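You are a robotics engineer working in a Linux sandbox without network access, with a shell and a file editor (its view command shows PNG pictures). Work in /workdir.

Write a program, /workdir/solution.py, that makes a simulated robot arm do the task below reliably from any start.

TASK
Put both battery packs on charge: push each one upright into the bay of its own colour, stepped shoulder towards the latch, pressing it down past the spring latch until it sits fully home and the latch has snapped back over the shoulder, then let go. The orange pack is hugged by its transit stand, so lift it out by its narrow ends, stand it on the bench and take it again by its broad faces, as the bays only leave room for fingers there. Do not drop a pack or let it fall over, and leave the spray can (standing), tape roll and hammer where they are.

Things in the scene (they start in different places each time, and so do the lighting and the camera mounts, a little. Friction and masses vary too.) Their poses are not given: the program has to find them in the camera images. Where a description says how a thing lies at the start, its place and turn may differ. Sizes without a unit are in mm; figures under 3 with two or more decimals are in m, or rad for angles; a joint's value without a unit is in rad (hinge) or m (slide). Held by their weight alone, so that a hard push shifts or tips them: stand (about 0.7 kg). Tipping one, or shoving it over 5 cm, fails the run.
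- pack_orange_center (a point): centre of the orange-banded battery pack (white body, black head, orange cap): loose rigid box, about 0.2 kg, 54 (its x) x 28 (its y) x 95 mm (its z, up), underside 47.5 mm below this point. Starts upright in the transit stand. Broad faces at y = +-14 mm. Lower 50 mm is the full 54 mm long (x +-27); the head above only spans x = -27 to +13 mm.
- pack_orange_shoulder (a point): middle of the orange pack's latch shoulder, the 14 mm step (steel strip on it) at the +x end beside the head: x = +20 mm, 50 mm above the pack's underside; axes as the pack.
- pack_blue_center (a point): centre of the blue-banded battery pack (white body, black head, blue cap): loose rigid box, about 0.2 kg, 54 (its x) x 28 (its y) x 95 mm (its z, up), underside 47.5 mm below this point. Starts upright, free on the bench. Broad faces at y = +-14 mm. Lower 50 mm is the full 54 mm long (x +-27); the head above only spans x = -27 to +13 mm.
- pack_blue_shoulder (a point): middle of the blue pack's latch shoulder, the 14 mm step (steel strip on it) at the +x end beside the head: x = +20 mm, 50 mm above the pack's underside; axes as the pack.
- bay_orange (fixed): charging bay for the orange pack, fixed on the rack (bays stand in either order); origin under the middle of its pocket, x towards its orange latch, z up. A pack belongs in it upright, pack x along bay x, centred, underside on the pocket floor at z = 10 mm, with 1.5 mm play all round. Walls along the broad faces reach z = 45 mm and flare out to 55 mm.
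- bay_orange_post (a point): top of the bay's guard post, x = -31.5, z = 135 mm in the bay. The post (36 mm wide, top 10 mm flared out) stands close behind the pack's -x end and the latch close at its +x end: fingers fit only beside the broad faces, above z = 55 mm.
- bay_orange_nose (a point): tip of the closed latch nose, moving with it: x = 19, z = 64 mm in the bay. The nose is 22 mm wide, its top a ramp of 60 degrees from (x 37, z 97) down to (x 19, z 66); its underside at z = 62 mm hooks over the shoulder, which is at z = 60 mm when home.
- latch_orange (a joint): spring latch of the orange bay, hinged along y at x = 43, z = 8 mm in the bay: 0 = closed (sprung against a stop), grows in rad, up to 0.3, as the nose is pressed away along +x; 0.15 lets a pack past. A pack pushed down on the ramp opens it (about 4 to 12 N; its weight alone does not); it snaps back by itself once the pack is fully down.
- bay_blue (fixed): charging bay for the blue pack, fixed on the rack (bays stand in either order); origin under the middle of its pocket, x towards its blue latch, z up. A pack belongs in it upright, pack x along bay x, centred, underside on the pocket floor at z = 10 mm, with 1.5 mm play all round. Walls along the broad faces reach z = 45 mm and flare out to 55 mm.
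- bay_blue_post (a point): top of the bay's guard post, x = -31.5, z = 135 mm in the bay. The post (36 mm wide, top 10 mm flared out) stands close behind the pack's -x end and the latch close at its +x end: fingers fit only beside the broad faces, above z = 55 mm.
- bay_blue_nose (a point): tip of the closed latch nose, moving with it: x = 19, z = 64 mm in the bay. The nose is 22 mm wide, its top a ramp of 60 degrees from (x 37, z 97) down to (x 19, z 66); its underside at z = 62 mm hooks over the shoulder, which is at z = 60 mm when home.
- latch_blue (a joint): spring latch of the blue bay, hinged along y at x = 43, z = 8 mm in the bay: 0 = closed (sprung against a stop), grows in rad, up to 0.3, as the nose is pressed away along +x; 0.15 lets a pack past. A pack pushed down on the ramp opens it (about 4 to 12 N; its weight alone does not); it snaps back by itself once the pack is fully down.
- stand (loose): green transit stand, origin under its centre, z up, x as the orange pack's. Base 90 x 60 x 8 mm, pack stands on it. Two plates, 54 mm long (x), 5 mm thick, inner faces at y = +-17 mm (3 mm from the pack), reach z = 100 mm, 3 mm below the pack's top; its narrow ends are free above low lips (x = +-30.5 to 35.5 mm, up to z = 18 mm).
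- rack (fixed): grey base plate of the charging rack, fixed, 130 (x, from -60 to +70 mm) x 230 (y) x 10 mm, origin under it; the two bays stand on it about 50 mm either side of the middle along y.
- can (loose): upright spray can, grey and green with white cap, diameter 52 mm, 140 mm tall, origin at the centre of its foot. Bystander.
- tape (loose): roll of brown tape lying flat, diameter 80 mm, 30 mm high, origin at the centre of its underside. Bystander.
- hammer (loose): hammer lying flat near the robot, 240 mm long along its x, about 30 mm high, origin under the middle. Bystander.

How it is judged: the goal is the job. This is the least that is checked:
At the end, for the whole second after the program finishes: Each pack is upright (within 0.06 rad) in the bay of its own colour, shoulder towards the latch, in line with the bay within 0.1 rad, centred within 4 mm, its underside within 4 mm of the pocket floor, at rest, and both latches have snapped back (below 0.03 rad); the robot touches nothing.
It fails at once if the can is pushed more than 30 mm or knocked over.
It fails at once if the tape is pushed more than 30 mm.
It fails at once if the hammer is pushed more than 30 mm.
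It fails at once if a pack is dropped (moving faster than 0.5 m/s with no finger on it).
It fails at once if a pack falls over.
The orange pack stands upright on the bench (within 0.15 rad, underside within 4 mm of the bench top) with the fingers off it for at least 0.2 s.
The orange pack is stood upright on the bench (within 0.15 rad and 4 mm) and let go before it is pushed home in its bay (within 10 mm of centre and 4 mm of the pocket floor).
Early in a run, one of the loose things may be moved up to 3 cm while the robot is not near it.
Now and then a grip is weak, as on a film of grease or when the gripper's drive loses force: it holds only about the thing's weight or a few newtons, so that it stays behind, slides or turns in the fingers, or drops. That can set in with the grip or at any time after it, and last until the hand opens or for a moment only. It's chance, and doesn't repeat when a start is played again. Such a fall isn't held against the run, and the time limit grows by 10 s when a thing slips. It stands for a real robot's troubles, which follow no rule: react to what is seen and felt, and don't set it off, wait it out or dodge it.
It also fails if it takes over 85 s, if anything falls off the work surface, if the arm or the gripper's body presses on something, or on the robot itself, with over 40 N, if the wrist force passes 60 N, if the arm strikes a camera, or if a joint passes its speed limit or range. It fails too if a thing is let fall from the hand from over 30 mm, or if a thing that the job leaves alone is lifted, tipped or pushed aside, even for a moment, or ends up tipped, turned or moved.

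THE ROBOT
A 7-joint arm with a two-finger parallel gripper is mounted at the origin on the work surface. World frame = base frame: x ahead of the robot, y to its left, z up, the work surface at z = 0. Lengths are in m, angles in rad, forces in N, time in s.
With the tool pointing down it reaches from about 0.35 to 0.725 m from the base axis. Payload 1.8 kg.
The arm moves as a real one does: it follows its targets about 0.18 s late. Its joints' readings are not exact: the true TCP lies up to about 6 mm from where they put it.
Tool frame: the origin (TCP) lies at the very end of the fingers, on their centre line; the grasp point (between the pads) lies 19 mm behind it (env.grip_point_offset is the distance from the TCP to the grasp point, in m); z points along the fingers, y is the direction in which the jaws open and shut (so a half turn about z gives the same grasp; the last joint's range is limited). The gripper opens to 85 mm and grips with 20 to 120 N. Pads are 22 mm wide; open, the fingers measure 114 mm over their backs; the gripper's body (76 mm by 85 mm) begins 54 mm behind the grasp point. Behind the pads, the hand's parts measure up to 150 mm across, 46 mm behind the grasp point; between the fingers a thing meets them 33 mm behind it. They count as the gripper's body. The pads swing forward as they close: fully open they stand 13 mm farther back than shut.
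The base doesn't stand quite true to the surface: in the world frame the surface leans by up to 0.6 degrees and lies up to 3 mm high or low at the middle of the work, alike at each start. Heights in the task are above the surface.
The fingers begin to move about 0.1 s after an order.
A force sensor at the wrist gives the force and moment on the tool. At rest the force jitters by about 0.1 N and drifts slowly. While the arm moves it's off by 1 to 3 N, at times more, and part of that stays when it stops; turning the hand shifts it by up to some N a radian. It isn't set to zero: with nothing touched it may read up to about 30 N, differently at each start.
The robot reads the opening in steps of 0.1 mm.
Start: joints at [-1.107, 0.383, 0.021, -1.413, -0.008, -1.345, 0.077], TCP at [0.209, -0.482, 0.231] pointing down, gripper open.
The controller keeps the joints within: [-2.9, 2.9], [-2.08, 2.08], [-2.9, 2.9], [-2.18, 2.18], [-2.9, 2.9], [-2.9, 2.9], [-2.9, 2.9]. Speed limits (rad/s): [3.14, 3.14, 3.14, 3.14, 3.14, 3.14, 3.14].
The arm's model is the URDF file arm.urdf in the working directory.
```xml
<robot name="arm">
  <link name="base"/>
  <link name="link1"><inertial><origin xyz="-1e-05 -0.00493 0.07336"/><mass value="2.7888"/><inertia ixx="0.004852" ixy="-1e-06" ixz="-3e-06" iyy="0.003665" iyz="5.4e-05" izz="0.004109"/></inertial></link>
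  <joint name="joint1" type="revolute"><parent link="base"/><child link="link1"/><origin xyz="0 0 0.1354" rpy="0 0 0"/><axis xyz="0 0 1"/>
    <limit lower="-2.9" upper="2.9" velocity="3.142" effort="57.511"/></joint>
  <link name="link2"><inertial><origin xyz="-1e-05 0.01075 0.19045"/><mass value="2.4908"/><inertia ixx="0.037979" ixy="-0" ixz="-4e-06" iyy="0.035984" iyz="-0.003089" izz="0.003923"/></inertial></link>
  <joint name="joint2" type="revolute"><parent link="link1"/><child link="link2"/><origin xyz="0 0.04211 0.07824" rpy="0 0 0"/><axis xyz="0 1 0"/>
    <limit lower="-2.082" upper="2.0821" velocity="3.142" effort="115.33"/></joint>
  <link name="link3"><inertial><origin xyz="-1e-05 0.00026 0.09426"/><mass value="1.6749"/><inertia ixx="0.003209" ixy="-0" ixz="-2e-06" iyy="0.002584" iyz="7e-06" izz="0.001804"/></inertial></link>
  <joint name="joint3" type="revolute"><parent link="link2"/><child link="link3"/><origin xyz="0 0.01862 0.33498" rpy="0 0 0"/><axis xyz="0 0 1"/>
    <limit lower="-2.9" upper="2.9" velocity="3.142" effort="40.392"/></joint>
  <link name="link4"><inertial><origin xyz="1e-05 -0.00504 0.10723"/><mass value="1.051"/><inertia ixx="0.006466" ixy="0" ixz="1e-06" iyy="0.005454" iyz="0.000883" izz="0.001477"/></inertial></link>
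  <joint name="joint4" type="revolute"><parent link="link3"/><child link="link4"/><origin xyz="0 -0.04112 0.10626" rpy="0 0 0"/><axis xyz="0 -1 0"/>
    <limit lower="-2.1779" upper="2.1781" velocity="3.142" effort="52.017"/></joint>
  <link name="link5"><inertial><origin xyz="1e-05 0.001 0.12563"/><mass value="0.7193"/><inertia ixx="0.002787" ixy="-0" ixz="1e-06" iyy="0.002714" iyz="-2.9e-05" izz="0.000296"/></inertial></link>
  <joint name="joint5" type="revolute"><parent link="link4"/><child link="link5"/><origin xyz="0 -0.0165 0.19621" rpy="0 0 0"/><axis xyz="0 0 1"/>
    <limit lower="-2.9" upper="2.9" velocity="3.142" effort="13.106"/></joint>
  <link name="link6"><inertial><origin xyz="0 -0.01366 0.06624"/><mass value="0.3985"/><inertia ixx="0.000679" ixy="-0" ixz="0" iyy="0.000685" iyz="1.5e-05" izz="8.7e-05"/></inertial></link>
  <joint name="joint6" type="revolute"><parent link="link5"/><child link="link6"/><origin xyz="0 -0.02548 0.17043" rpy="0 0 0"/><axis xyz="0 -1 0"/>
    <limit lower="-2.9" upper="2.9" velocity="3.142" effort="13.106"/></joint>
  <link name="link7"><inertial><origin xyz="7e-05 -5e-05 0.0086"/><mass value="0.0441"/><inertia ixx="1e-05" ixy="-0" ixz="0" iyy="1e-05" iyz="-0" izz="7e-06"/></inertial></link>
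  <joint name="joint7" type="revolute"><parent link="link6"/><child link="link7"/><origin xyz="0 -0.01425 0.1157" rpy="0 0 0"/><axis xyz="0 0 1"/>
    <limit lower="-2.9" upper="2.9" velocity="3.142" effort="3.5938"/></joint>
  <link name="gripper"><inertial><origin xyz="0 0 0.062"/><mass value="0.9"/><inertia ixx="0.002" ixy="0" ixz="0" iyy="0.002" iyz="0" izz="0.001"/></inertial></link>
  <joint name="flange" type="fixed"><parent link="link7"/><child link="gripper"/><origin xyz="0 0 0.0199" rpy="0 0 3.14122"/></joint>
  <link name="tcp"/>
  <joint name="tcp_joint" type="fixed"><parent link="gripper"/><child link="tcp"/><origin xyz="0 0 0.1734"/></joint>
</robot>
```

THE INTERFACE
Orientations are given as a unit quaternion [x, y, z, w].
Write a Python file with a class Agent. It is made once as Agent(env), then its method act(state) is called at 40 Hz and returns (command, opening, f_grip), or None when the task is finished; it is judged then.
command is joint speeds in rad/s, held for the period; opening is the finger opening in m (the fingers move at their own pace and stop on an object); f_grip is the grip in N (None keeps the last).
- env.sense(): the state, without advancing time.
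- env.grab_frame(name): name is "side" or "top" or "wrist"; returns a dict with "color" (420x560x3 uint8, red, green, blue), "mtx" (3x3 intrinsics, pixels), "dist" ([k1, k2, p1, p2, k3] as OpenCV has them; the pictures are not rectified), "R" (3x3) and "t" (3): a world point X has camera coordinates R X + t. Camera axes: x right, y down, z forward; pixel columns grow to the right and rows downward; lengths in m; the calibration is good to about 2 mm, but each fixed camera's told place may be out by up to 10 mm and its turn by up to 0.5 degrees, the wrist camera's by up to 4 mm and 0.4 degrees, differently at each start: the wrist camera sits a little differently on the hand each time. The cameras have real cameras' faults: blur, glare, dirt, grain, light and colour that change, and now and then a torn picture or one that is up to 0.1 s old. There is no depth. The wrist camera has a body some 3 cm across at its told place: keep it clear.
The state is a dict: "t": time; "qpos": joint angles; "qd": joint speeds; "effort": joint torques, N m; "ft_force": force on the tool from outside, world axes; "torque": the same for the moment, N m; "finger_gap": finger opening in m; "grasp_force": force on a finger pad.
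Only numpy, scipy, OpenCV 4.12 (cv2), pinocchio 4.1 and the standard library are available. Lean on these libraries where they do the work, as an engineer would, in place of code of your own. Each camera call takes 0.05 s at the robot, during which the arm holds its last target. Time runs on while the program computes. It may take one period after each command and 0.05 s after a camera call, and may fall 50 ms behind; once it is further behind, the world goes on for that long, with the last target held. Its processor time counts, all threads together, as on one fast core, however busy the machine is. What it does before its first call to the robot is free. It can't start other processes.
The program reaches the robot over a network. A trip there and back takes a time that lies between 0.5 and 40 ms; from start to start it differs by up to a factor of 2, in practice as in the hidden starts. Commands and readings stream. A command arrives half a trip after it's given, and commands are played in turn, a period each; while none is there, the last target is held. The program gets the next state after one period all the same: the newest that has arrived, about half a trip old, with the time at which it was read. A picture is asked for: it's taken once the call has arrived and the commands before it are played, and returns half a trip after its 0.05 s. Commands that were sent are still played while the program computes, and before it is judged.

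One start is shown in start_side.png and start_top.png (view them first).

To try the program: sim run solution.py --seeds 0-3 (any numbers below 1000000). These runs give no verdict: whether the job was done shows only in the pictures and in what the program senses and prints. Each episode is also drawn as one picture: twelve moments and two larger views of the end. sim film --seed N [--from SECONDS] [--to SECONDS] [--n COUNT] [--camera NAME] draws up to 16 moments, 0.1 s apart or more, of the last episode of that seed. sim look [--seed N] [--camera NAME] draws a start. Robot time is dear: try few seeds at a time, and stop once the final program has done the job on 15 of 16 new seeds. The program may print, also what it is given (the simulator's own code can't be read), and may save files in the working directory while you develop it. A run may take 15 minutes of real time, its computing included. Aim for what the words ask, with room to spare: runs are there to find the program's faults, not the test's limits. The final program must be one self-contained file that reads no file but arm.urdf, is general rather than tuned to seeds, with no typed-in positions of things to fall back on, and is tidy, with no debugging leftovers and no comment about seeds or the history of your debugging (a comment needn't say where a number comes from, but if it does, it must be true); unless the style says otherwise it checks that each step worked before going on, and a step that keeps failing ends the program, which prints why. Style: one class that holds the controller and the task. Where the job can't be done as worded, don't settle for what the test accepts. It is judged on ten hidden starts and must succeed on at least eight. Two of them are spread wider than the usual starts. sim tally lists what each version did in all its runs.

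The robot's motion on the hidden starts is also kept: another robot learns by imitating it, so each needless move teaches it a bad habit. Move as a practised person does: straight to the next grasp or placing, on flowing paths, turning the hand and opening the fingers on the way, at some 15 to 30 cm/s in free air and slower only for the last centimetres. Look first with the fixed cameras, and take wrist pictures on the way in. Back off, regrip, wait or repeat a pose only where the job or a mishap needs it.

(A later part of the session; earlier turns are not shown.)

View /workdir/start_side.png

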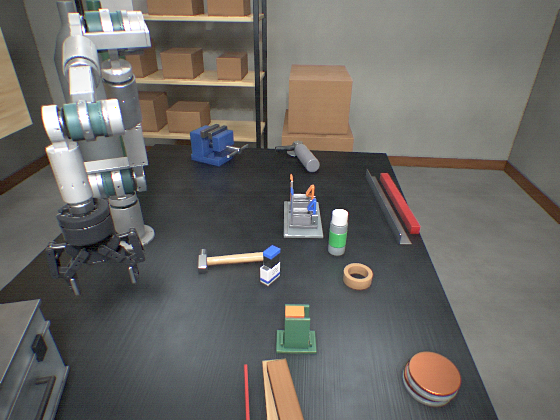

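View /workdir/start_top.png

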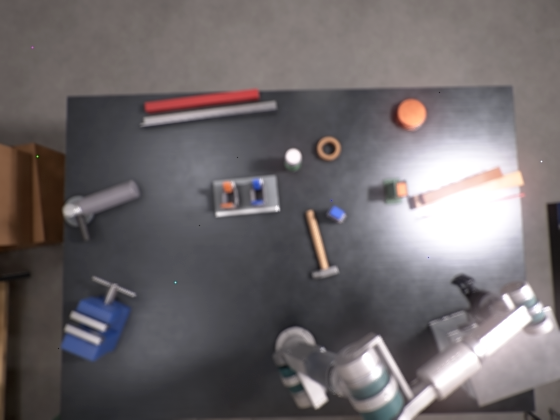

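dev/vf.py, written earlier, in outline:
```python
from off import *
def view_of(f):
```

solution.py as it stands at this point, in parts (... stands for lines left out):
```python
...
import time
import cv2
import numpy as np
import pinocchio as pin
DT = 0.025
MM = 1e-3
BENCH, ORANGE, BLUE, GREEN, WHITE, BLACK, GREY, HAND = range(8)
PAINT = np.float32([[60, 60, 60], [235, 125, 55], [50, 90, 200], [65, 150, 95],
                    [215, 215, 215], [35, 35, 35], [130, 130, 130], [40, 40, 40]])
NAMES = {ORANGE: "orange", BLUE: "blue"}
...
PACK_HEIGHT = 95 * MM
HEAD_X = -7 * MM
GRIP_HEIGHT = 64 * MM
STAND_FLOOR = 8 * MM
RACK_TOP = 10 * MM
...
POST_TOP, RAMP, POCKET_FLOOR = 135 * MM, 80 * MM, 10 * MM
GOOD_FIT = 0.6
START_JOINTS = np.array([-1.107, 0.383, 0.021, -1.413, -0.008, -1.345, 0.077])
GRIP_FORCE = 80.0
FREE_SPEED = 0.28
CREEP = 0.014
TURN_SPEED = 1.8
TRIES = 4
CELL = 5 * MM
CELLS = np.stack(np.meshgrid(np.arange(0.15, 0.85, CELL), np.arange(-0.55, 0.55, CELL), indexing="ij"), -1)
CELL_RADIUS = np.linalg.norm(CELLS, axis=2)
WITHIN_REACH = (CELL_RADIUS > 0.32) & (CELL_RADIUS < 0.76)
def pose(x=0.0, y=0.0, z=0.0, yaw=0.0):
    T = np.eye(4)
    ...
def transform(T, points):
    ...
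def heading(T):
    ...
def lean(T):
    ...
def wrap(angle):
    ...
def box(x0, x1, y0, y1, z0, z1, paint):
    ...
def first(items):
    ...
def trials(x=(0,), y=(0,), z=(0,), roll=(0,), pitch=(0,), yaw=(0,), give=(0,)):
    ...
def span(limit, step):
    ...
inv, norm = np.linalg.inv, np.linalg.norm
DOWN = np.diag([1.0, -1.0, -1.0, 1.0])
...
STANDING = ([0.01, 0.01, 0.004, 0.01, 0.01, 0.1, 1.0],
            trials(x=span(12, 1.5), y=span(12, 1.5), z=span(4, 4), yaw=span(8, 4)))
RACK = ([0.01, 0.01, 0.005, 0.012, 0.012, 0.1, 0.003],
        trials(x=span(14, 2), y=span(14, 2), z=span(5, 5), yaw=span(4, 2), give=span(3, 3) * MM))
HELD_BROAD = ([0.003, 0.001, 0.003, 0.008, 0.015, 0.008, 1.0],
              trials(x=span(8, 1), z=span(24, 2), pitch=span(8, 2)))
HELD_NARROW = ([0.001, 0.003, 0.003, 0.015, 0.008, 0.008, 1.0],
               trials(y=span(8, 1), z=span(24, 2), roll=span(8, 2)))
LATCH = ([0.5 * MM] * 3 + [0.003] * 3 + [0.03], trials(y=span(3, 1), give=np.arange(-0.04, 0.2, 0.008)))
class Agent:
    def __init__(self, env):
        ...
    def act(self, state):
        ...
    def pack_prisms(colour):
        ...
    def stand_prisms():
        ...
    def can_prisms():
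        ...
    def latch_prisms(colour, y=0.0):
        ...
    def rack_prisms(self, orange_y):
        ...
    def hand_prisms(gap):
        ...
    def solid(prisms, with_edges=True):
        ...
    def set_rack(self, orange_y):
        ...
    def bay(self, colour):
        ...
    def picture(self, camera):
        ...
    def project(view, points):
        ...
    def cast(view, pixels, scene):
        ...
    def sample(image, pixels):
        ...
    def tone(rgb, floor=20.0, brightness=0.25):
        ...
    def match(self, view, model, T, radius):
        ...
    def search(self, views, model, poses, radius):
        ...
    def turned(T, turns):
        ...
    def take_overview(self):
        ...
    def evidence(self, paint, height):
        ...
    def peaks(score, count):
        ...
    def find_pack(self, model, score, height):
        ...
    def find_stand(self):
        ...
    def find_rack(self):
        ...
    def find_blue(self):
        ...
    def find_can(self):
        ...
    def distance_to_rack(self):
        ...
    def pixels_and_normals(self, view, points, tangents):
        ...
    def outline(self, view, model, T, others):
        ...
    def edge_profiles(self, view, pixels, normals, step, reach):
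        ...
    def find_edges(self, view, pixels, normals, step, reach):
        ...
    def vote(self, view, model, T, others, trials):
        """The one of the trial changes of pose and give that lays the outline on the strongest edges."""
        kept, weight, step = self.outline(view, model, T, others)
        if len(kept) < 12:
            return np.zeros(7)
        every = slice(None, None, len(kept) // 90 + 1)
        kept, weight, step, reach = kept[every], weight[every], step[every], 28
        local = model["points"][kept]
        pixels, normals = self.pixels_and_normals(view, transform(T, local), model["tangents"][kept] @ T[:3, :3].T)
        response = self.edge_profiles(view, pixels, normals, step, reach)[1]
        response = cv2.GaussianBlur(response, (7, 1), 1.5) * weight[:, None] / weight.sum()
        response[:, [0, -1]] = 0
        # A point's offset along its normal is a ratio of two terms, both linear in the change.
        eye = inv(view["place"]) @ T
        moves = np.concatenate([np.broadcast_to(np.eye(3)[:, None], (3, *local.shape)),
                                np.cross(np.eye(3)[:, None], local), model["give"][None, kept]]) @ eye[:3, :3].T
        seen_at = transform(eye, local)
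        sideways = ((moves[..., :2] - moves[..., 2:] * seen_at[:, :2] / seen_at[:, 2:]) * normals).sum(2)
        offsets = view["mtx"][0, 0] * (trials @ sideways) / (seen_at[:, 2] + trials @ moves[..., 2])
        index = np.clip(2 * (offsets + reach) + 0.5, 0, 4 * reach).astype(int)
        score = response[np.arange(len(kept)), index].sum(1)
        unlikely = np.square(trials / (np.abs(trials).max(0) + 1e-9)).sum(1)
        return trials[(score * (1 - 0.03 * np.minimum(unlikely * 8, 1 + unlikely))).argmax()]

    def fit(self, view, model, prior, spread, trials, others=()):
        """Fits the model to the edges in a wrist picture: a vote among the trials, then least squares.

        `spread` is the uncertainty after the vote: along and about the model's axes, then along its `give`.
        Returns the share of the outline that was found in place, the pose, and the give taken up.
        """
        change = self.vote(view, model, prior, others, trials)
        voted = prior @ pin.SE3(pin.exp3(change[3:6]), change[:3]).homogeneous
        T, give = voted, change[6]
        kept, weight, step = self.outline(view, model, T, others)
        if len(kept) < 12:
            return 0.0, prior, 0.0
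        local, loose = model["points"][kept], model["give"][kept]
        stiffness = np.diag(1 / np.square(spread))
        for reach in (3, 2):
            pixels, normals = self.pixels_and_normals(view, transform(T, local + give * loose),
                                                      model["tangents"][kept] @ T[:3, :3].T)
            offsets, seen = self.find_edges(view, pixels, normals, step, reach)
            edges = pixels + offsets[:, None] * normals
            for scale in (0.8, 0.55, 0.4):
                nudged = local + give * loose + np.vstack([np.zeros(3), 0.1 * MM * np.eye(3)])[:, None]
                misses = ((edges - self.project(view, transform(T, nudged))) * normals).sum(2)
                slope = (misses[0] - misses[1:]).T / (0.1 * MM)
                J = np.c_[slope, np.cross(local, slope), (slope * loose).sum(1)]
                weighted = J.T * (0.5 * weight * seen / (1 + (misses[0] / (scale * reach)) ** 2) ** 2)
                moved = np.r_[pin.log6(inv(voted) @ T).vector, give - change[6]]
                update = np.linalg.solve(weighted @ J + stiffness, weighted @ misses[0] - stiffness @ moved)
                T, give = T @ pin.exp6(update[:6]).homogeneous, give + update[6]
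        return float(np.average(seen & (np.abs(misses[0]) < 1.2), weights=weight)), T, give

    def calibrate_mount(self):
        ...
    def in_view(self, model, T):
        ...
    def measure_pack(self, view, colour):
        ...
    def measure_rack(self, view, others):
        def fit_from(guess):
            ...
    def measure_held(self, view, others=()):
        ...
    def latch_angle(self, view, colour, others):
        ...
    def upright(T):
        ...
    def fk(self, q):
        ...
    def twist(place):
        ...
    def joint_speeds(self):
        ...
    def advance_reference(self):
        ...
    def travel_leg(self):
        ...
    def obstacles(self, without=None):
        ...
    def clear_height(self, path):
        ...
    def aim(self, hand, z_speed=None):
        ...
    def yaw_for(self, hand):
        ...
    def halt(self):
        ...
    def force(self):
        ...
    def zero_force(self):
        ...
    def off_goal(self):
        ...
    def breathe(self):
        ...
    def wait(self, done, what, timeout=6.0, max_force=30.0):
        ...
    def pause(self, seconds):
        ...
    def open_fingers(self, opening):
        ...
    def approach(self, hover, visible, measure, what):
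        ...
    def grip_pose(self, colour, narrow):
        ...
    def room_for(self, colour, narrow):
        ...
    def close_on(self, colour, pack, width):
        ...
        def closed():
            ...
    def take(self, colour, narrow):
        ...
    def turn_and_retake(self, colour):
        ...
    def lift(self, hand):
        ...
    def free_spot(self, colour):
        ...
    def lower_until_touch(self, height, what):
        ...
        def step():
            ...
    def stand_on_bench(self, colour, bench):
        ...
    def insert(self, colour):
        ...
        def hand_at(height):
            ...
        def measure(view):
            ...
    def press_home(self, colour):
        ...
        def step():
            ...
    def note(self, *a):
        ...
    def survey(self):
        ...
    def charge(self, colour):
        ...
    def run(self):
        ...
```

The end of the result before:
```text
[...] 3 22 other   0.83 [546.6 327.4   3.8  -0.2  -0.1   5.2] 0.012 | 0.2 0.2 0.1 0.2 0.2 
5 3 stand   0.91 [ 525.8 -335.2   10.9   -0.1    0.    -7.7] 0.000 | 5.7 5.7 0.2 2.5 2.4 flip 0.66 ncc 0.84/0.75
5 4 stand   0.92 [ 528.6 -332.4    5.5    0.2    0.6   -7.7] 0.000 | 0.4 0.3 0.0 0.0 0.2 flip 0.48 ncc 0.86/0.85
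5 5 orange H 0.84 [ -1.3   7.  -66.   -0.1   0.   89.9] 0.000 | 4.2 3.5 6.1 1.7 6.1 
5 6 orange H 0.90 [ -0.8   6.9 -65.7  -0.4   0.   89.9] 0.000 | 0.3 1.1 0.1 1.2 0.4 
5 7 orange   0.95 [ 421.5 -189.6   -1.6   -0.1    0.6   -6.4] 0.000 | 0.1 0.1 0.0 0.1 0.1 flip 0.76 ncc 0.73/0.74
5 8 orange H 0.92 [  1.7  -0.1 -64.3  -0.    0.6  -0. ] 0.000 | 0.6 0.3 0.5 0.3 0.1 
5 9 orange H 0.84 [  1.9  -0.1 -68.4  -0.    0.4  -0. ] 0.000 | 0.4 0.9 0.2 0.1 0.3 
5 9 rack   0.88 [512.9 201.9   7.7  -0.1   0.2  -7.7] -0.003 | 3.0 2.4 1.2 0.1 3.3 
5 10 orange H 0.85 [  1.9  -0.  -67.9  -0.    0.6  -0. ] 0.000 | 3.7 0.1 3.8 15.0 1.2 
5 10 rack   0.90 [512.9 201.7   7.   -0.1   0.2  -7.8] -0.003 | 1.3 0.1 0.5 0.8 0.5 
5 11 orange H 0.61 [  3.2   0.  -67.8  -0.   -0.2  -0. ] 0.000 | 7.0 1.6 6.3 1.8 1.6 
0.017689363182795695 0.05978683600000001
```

```bash
cd /workdir; python3 - <<'E'
s=open('solution.py').read()
a=s.index('        change = self.vote(view');b=s.index('        kept, weight, step = self.outline(view, model, T, others)\n        if len(kept) < 12:\n            return 0.0')
s=s[:a]+'''        change = self.vote(view, model, prior, others, trials)
        T, give = prior @ pin.exp6(change[:6]).homogeneous, change[6]
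        expected = change * (np.abs(change) > 2.5 * np.array(spread))
'''+s[b:]
s=s.replace("np.r_[pin.log6(inv(voted) @ T).vector, give - change[6]]","np.r_[pin.log6(inv(prior) @ T).vector, give] - expected")
s=s.replace("`spread` is the uncertainty after the vote: along and about the model's axes, then along its `give`.","`spread` is the prior's uncertainty: along and about the model's axes, then in its `give`.\n        It is overruled where the vote lands far outside it.")
s=s.replace("weighted = J.T * (0.5 * weight","weighted = J.T * (2 * weight")
open('solution.py','w').write(s)
E
cd dev; cat > t_shape.py <<'E'
from vf import *
F,L=load('fly5');D=load('run_5')
def V(f):
    v=view_of(f);v['floor']=np.float32(12);v['dist']=np.zeros(5);P=np.eye(4);P[:3,:3]=f['R'].T;P[:3,3]=-f['R'].T@f['t'];v['hand']=P@inv(D['told']);v['place']=v['hand']@D['mount']
    v['fingers']=A.solid(A.hand_prisms(f['st']['finger_gap']),False),v['hand'];return v
views=[V(f) for f in F[8:15]]
def mk(a):
    pr=[box(-60,70,-115,115,-10,0,GREY)]
    for c,y in ((ORANGE,a[0]),(BLUE,-a[0])):
        pr+=[([(19,62),(a[9],62),(a[9],a[13]),(37,97),(19,66)],y-11,y+11,c),box(a[9],a[10],y-a[12],y+a[12],60,a[11],c),box(39,46.5,y-11,y+11,10,60,HAND)]
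        pr+=[([(a[1],a[2]),(a[3],a[4]),(a[5],a[6]),(a[7],a[8])],y-18,y+18,c),box(-34.5,-28.5,y-18,y+18,0,124,GREY)]
    return A.solid(pr)
a=np.array([47,-28.3,124.5,-34.6,134.7,-37.4,132.9,-32,123.6,39.1,46.5,98,11,96.9]);a0=a.copy();sa=np.array([3]+[1.]*8+[2,2,2,1,1]);Ts=[pose(.513,.201,.007,-.134)]*7
sig=np.array([.01,.01,.005,.02,.02,.1])
for it in range(6):
    m=mk(a);dP=[(mk(a+1e-5*e)['points']-m['points'])/1e-5 for e in np.eye(len(a))];H=np.diag(1/sa**2);g=-H@(a-a0);out=[]
    for i,v in enumerate(views):
        q,T,_=A.fit(v,m,Ts[i],[*sig,1],STANDING[1] if it==0 else trials());Ts[i]=T;out.append(q)
        k,w,st=A.outline(v,m,T,[]);loc=m['points'][k];p,n=A.pixels_and_normals(v,transform(T,loc),m['tangents'][k]@T[:3,:3].T);r,seen=A.find_edges(v,p,n,st,3)
        G=np.stack([((A.project(v,transform(T,loc+1e-4*e))-p)*n).sum(1)/1e-4 for e in np.eye(3)],1);J=np.c_[G,np.cross(loc,G)];B=np.stack([(d[k]*G).sum(1) for d in dP],1);w=4*w*seen/(1+(r/1.)**2)
        Hp=J.T@(J*w[:,None])+np.diag(1/sig**2);C=B.T@(J*w[:,None]);H=H+B.T@(B*w[:,None])-C@np.linalg.solve(Hp,C.T);g=g+B.T@(w*r)-C@np.linalg.solve(Hp,J.T@(w*r))
    a+=np.linalg.solve(H,g);print(a.round(1),np.round(out,2))
for T in Ts: print(show(T))
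save('w',grid([overlay(v,[(m,T,[])],900) for v,T in list(zip(views,Ts))[::2]],2))
E
python3 t_shape.py
```

View /workdir/dev/w.png

```text
[ 47.1 -28.9 123.8 -34.9 133.6 -38.3 132.4 -32.8 123.2  39.2  46.1  97.5  10.9  96.4] [0.93 0.94 0.85 0.93 0.93 0.94 0.96]
[ 47.  -29.1 123.2 -35.2 133.  -38.7 131.6 -33.1 123.   38.   45.8  97.3  11.   96.3] [0.93 0.92 0.92 0.92 0.88 0.91 0.86]
Traceback (most recent call last):
  File "/workdir/dev/t_shape.py", line 16, in <module>
    m=mk(a);dP=[(mk(a+1e-5*e)['points']-m['points'])/1e-5 for e in np.eye(len(a))];H=np.diag(1/sa**2);g=-H@(a-a0);out=[]
                 ~~~~~~~~~~~~~~~~~~~~~~^~~~~~~~~~~~
ValueError: operands could not be broadcast together with shapes (346,3) (354,3)
```

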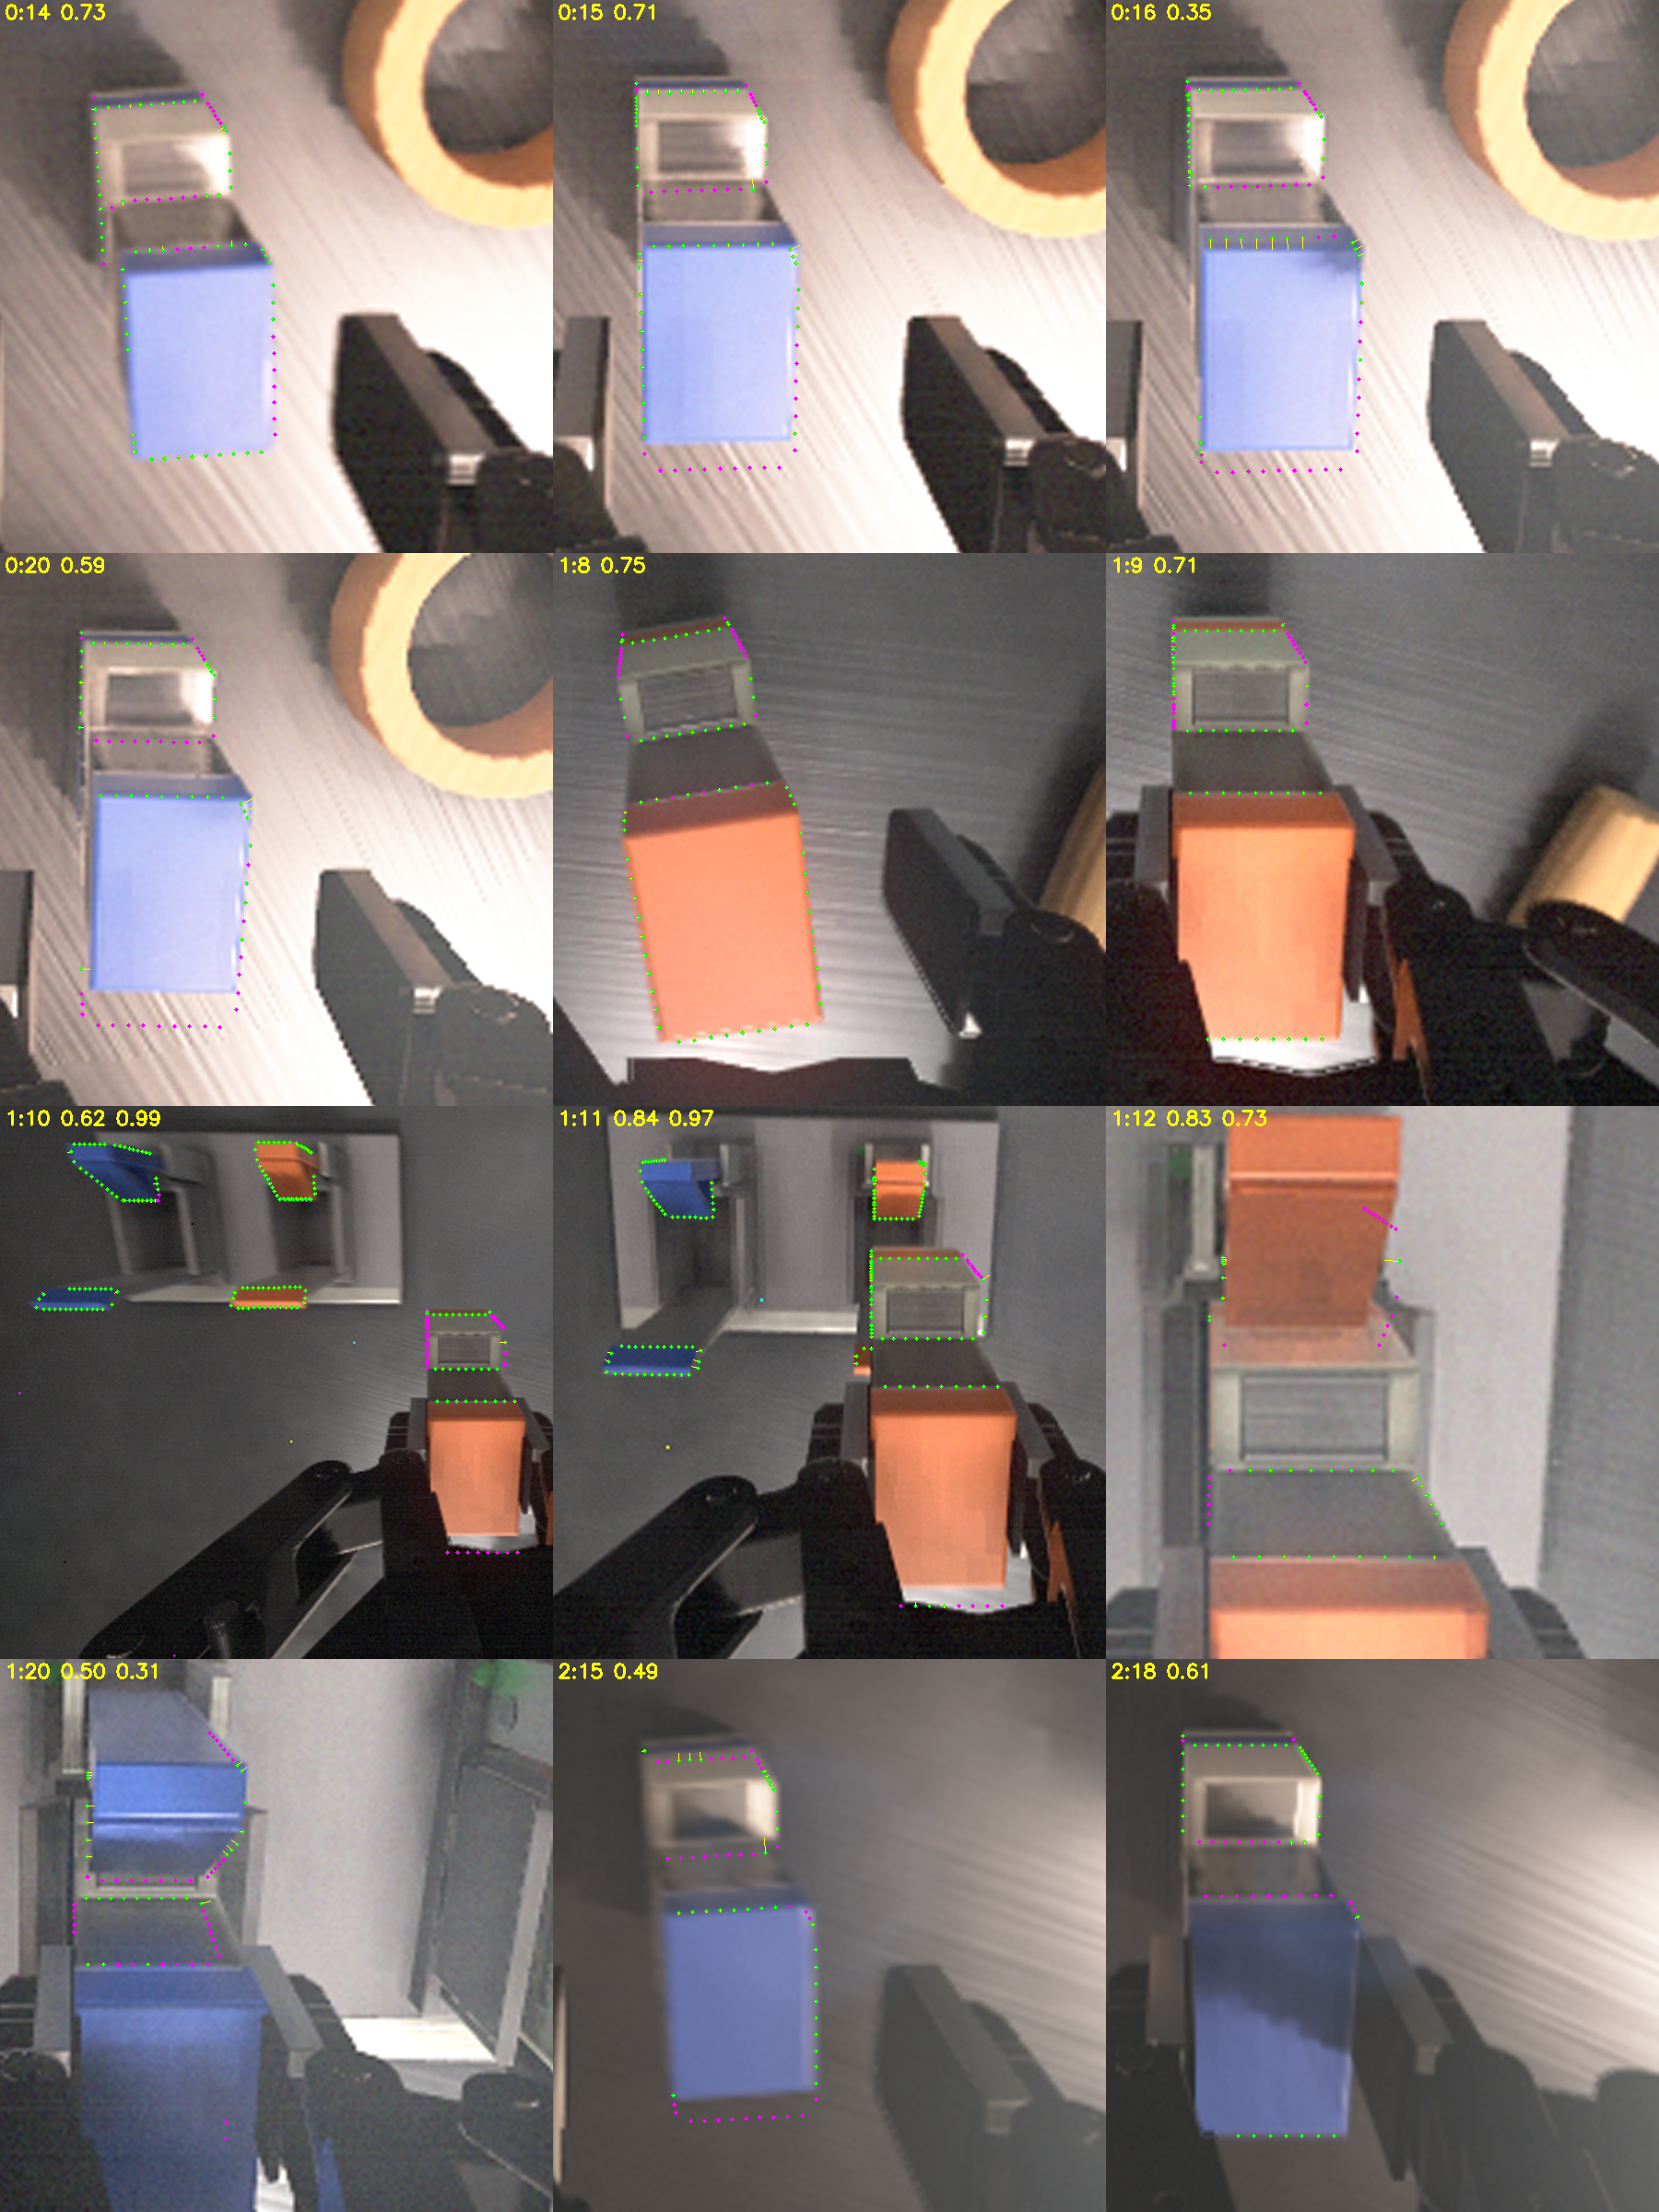

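```bash
cd /workdir/dev; sed -i 's/a=np.array(\[47,/a=0.013*np.arange(14)+np.array([47,/; s/1e-5\*e)\[.points.\]-m\[.points.\])\/1e-5/1e-9*e)["points"]-m["points"])\/1e-9/' t_shape.py; python3 t_shape.py
```

View /workdir/dev/w.png

```text
[ 47.1 -28.7 124.2 -34.7 133.9 -38.1 132.7 -32.6 123.5  39.1  46.3  97.7  11.   96.6] [0.92 0.93 0.85 0.92 0.92 0.94 0.97]
[ 47.  -29.  123.4 -35.1 133.2 -38.6 131.8 -33.1 123.1  39.1  45.9  97.4  11.   96.3] [0.92 0.91 0.91 0.91 0.92 0.92 0.92]
[ 46.9 -29.8 123.2 -35.4 132.4 -39.  130.9 -33.3 122.4  37.7  45.4  96.9  10.9  96.2] [0.9  0.92 0.92 0.87 0.89 0.88 0.86]
[ 47.1 -28.9 124.3 -34.6 133.8 -38.2 132.4 -32.5 123.5  39.3  46.3  97.7  10.9  97. ] [0.94 0.96 0.98 0.96 0.95 0.95 0.98]
[ 47.  -29.  123.4 -35.1 133.1 -38.6 131.7 -33.  123.1  39.4  45.9  97.4  10.9  96.5] [0.89 0.92 0.92 0.88 0.88 0.91 0.93]
[ 46.8 -29.9 123.1 -35.4 132.2 -39.  130.8 -33.3 122.4  39.   45.4  96.8  10.9  96.3] [0.9  0.96 0.99 0.9  0.91 0.88 0.93]
[510.9 201.5   8.1  -0.4   1.7  -7.6]
[510.1 200.9   8.9  -0.5   2.   -7.7]
[510.4 200.2   9.2  -1.    2.1  -7.6]
[510.8 200.7   8.1  -0.8   1.9  -7.6]
[511.6 200.4   7.8  -1.    1.3  -7.7]
[510.2 202.5   8.1  -0.6   1.5  -7.7]
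[510.  200.1   9.   -1.    1.9  -7.6]
```

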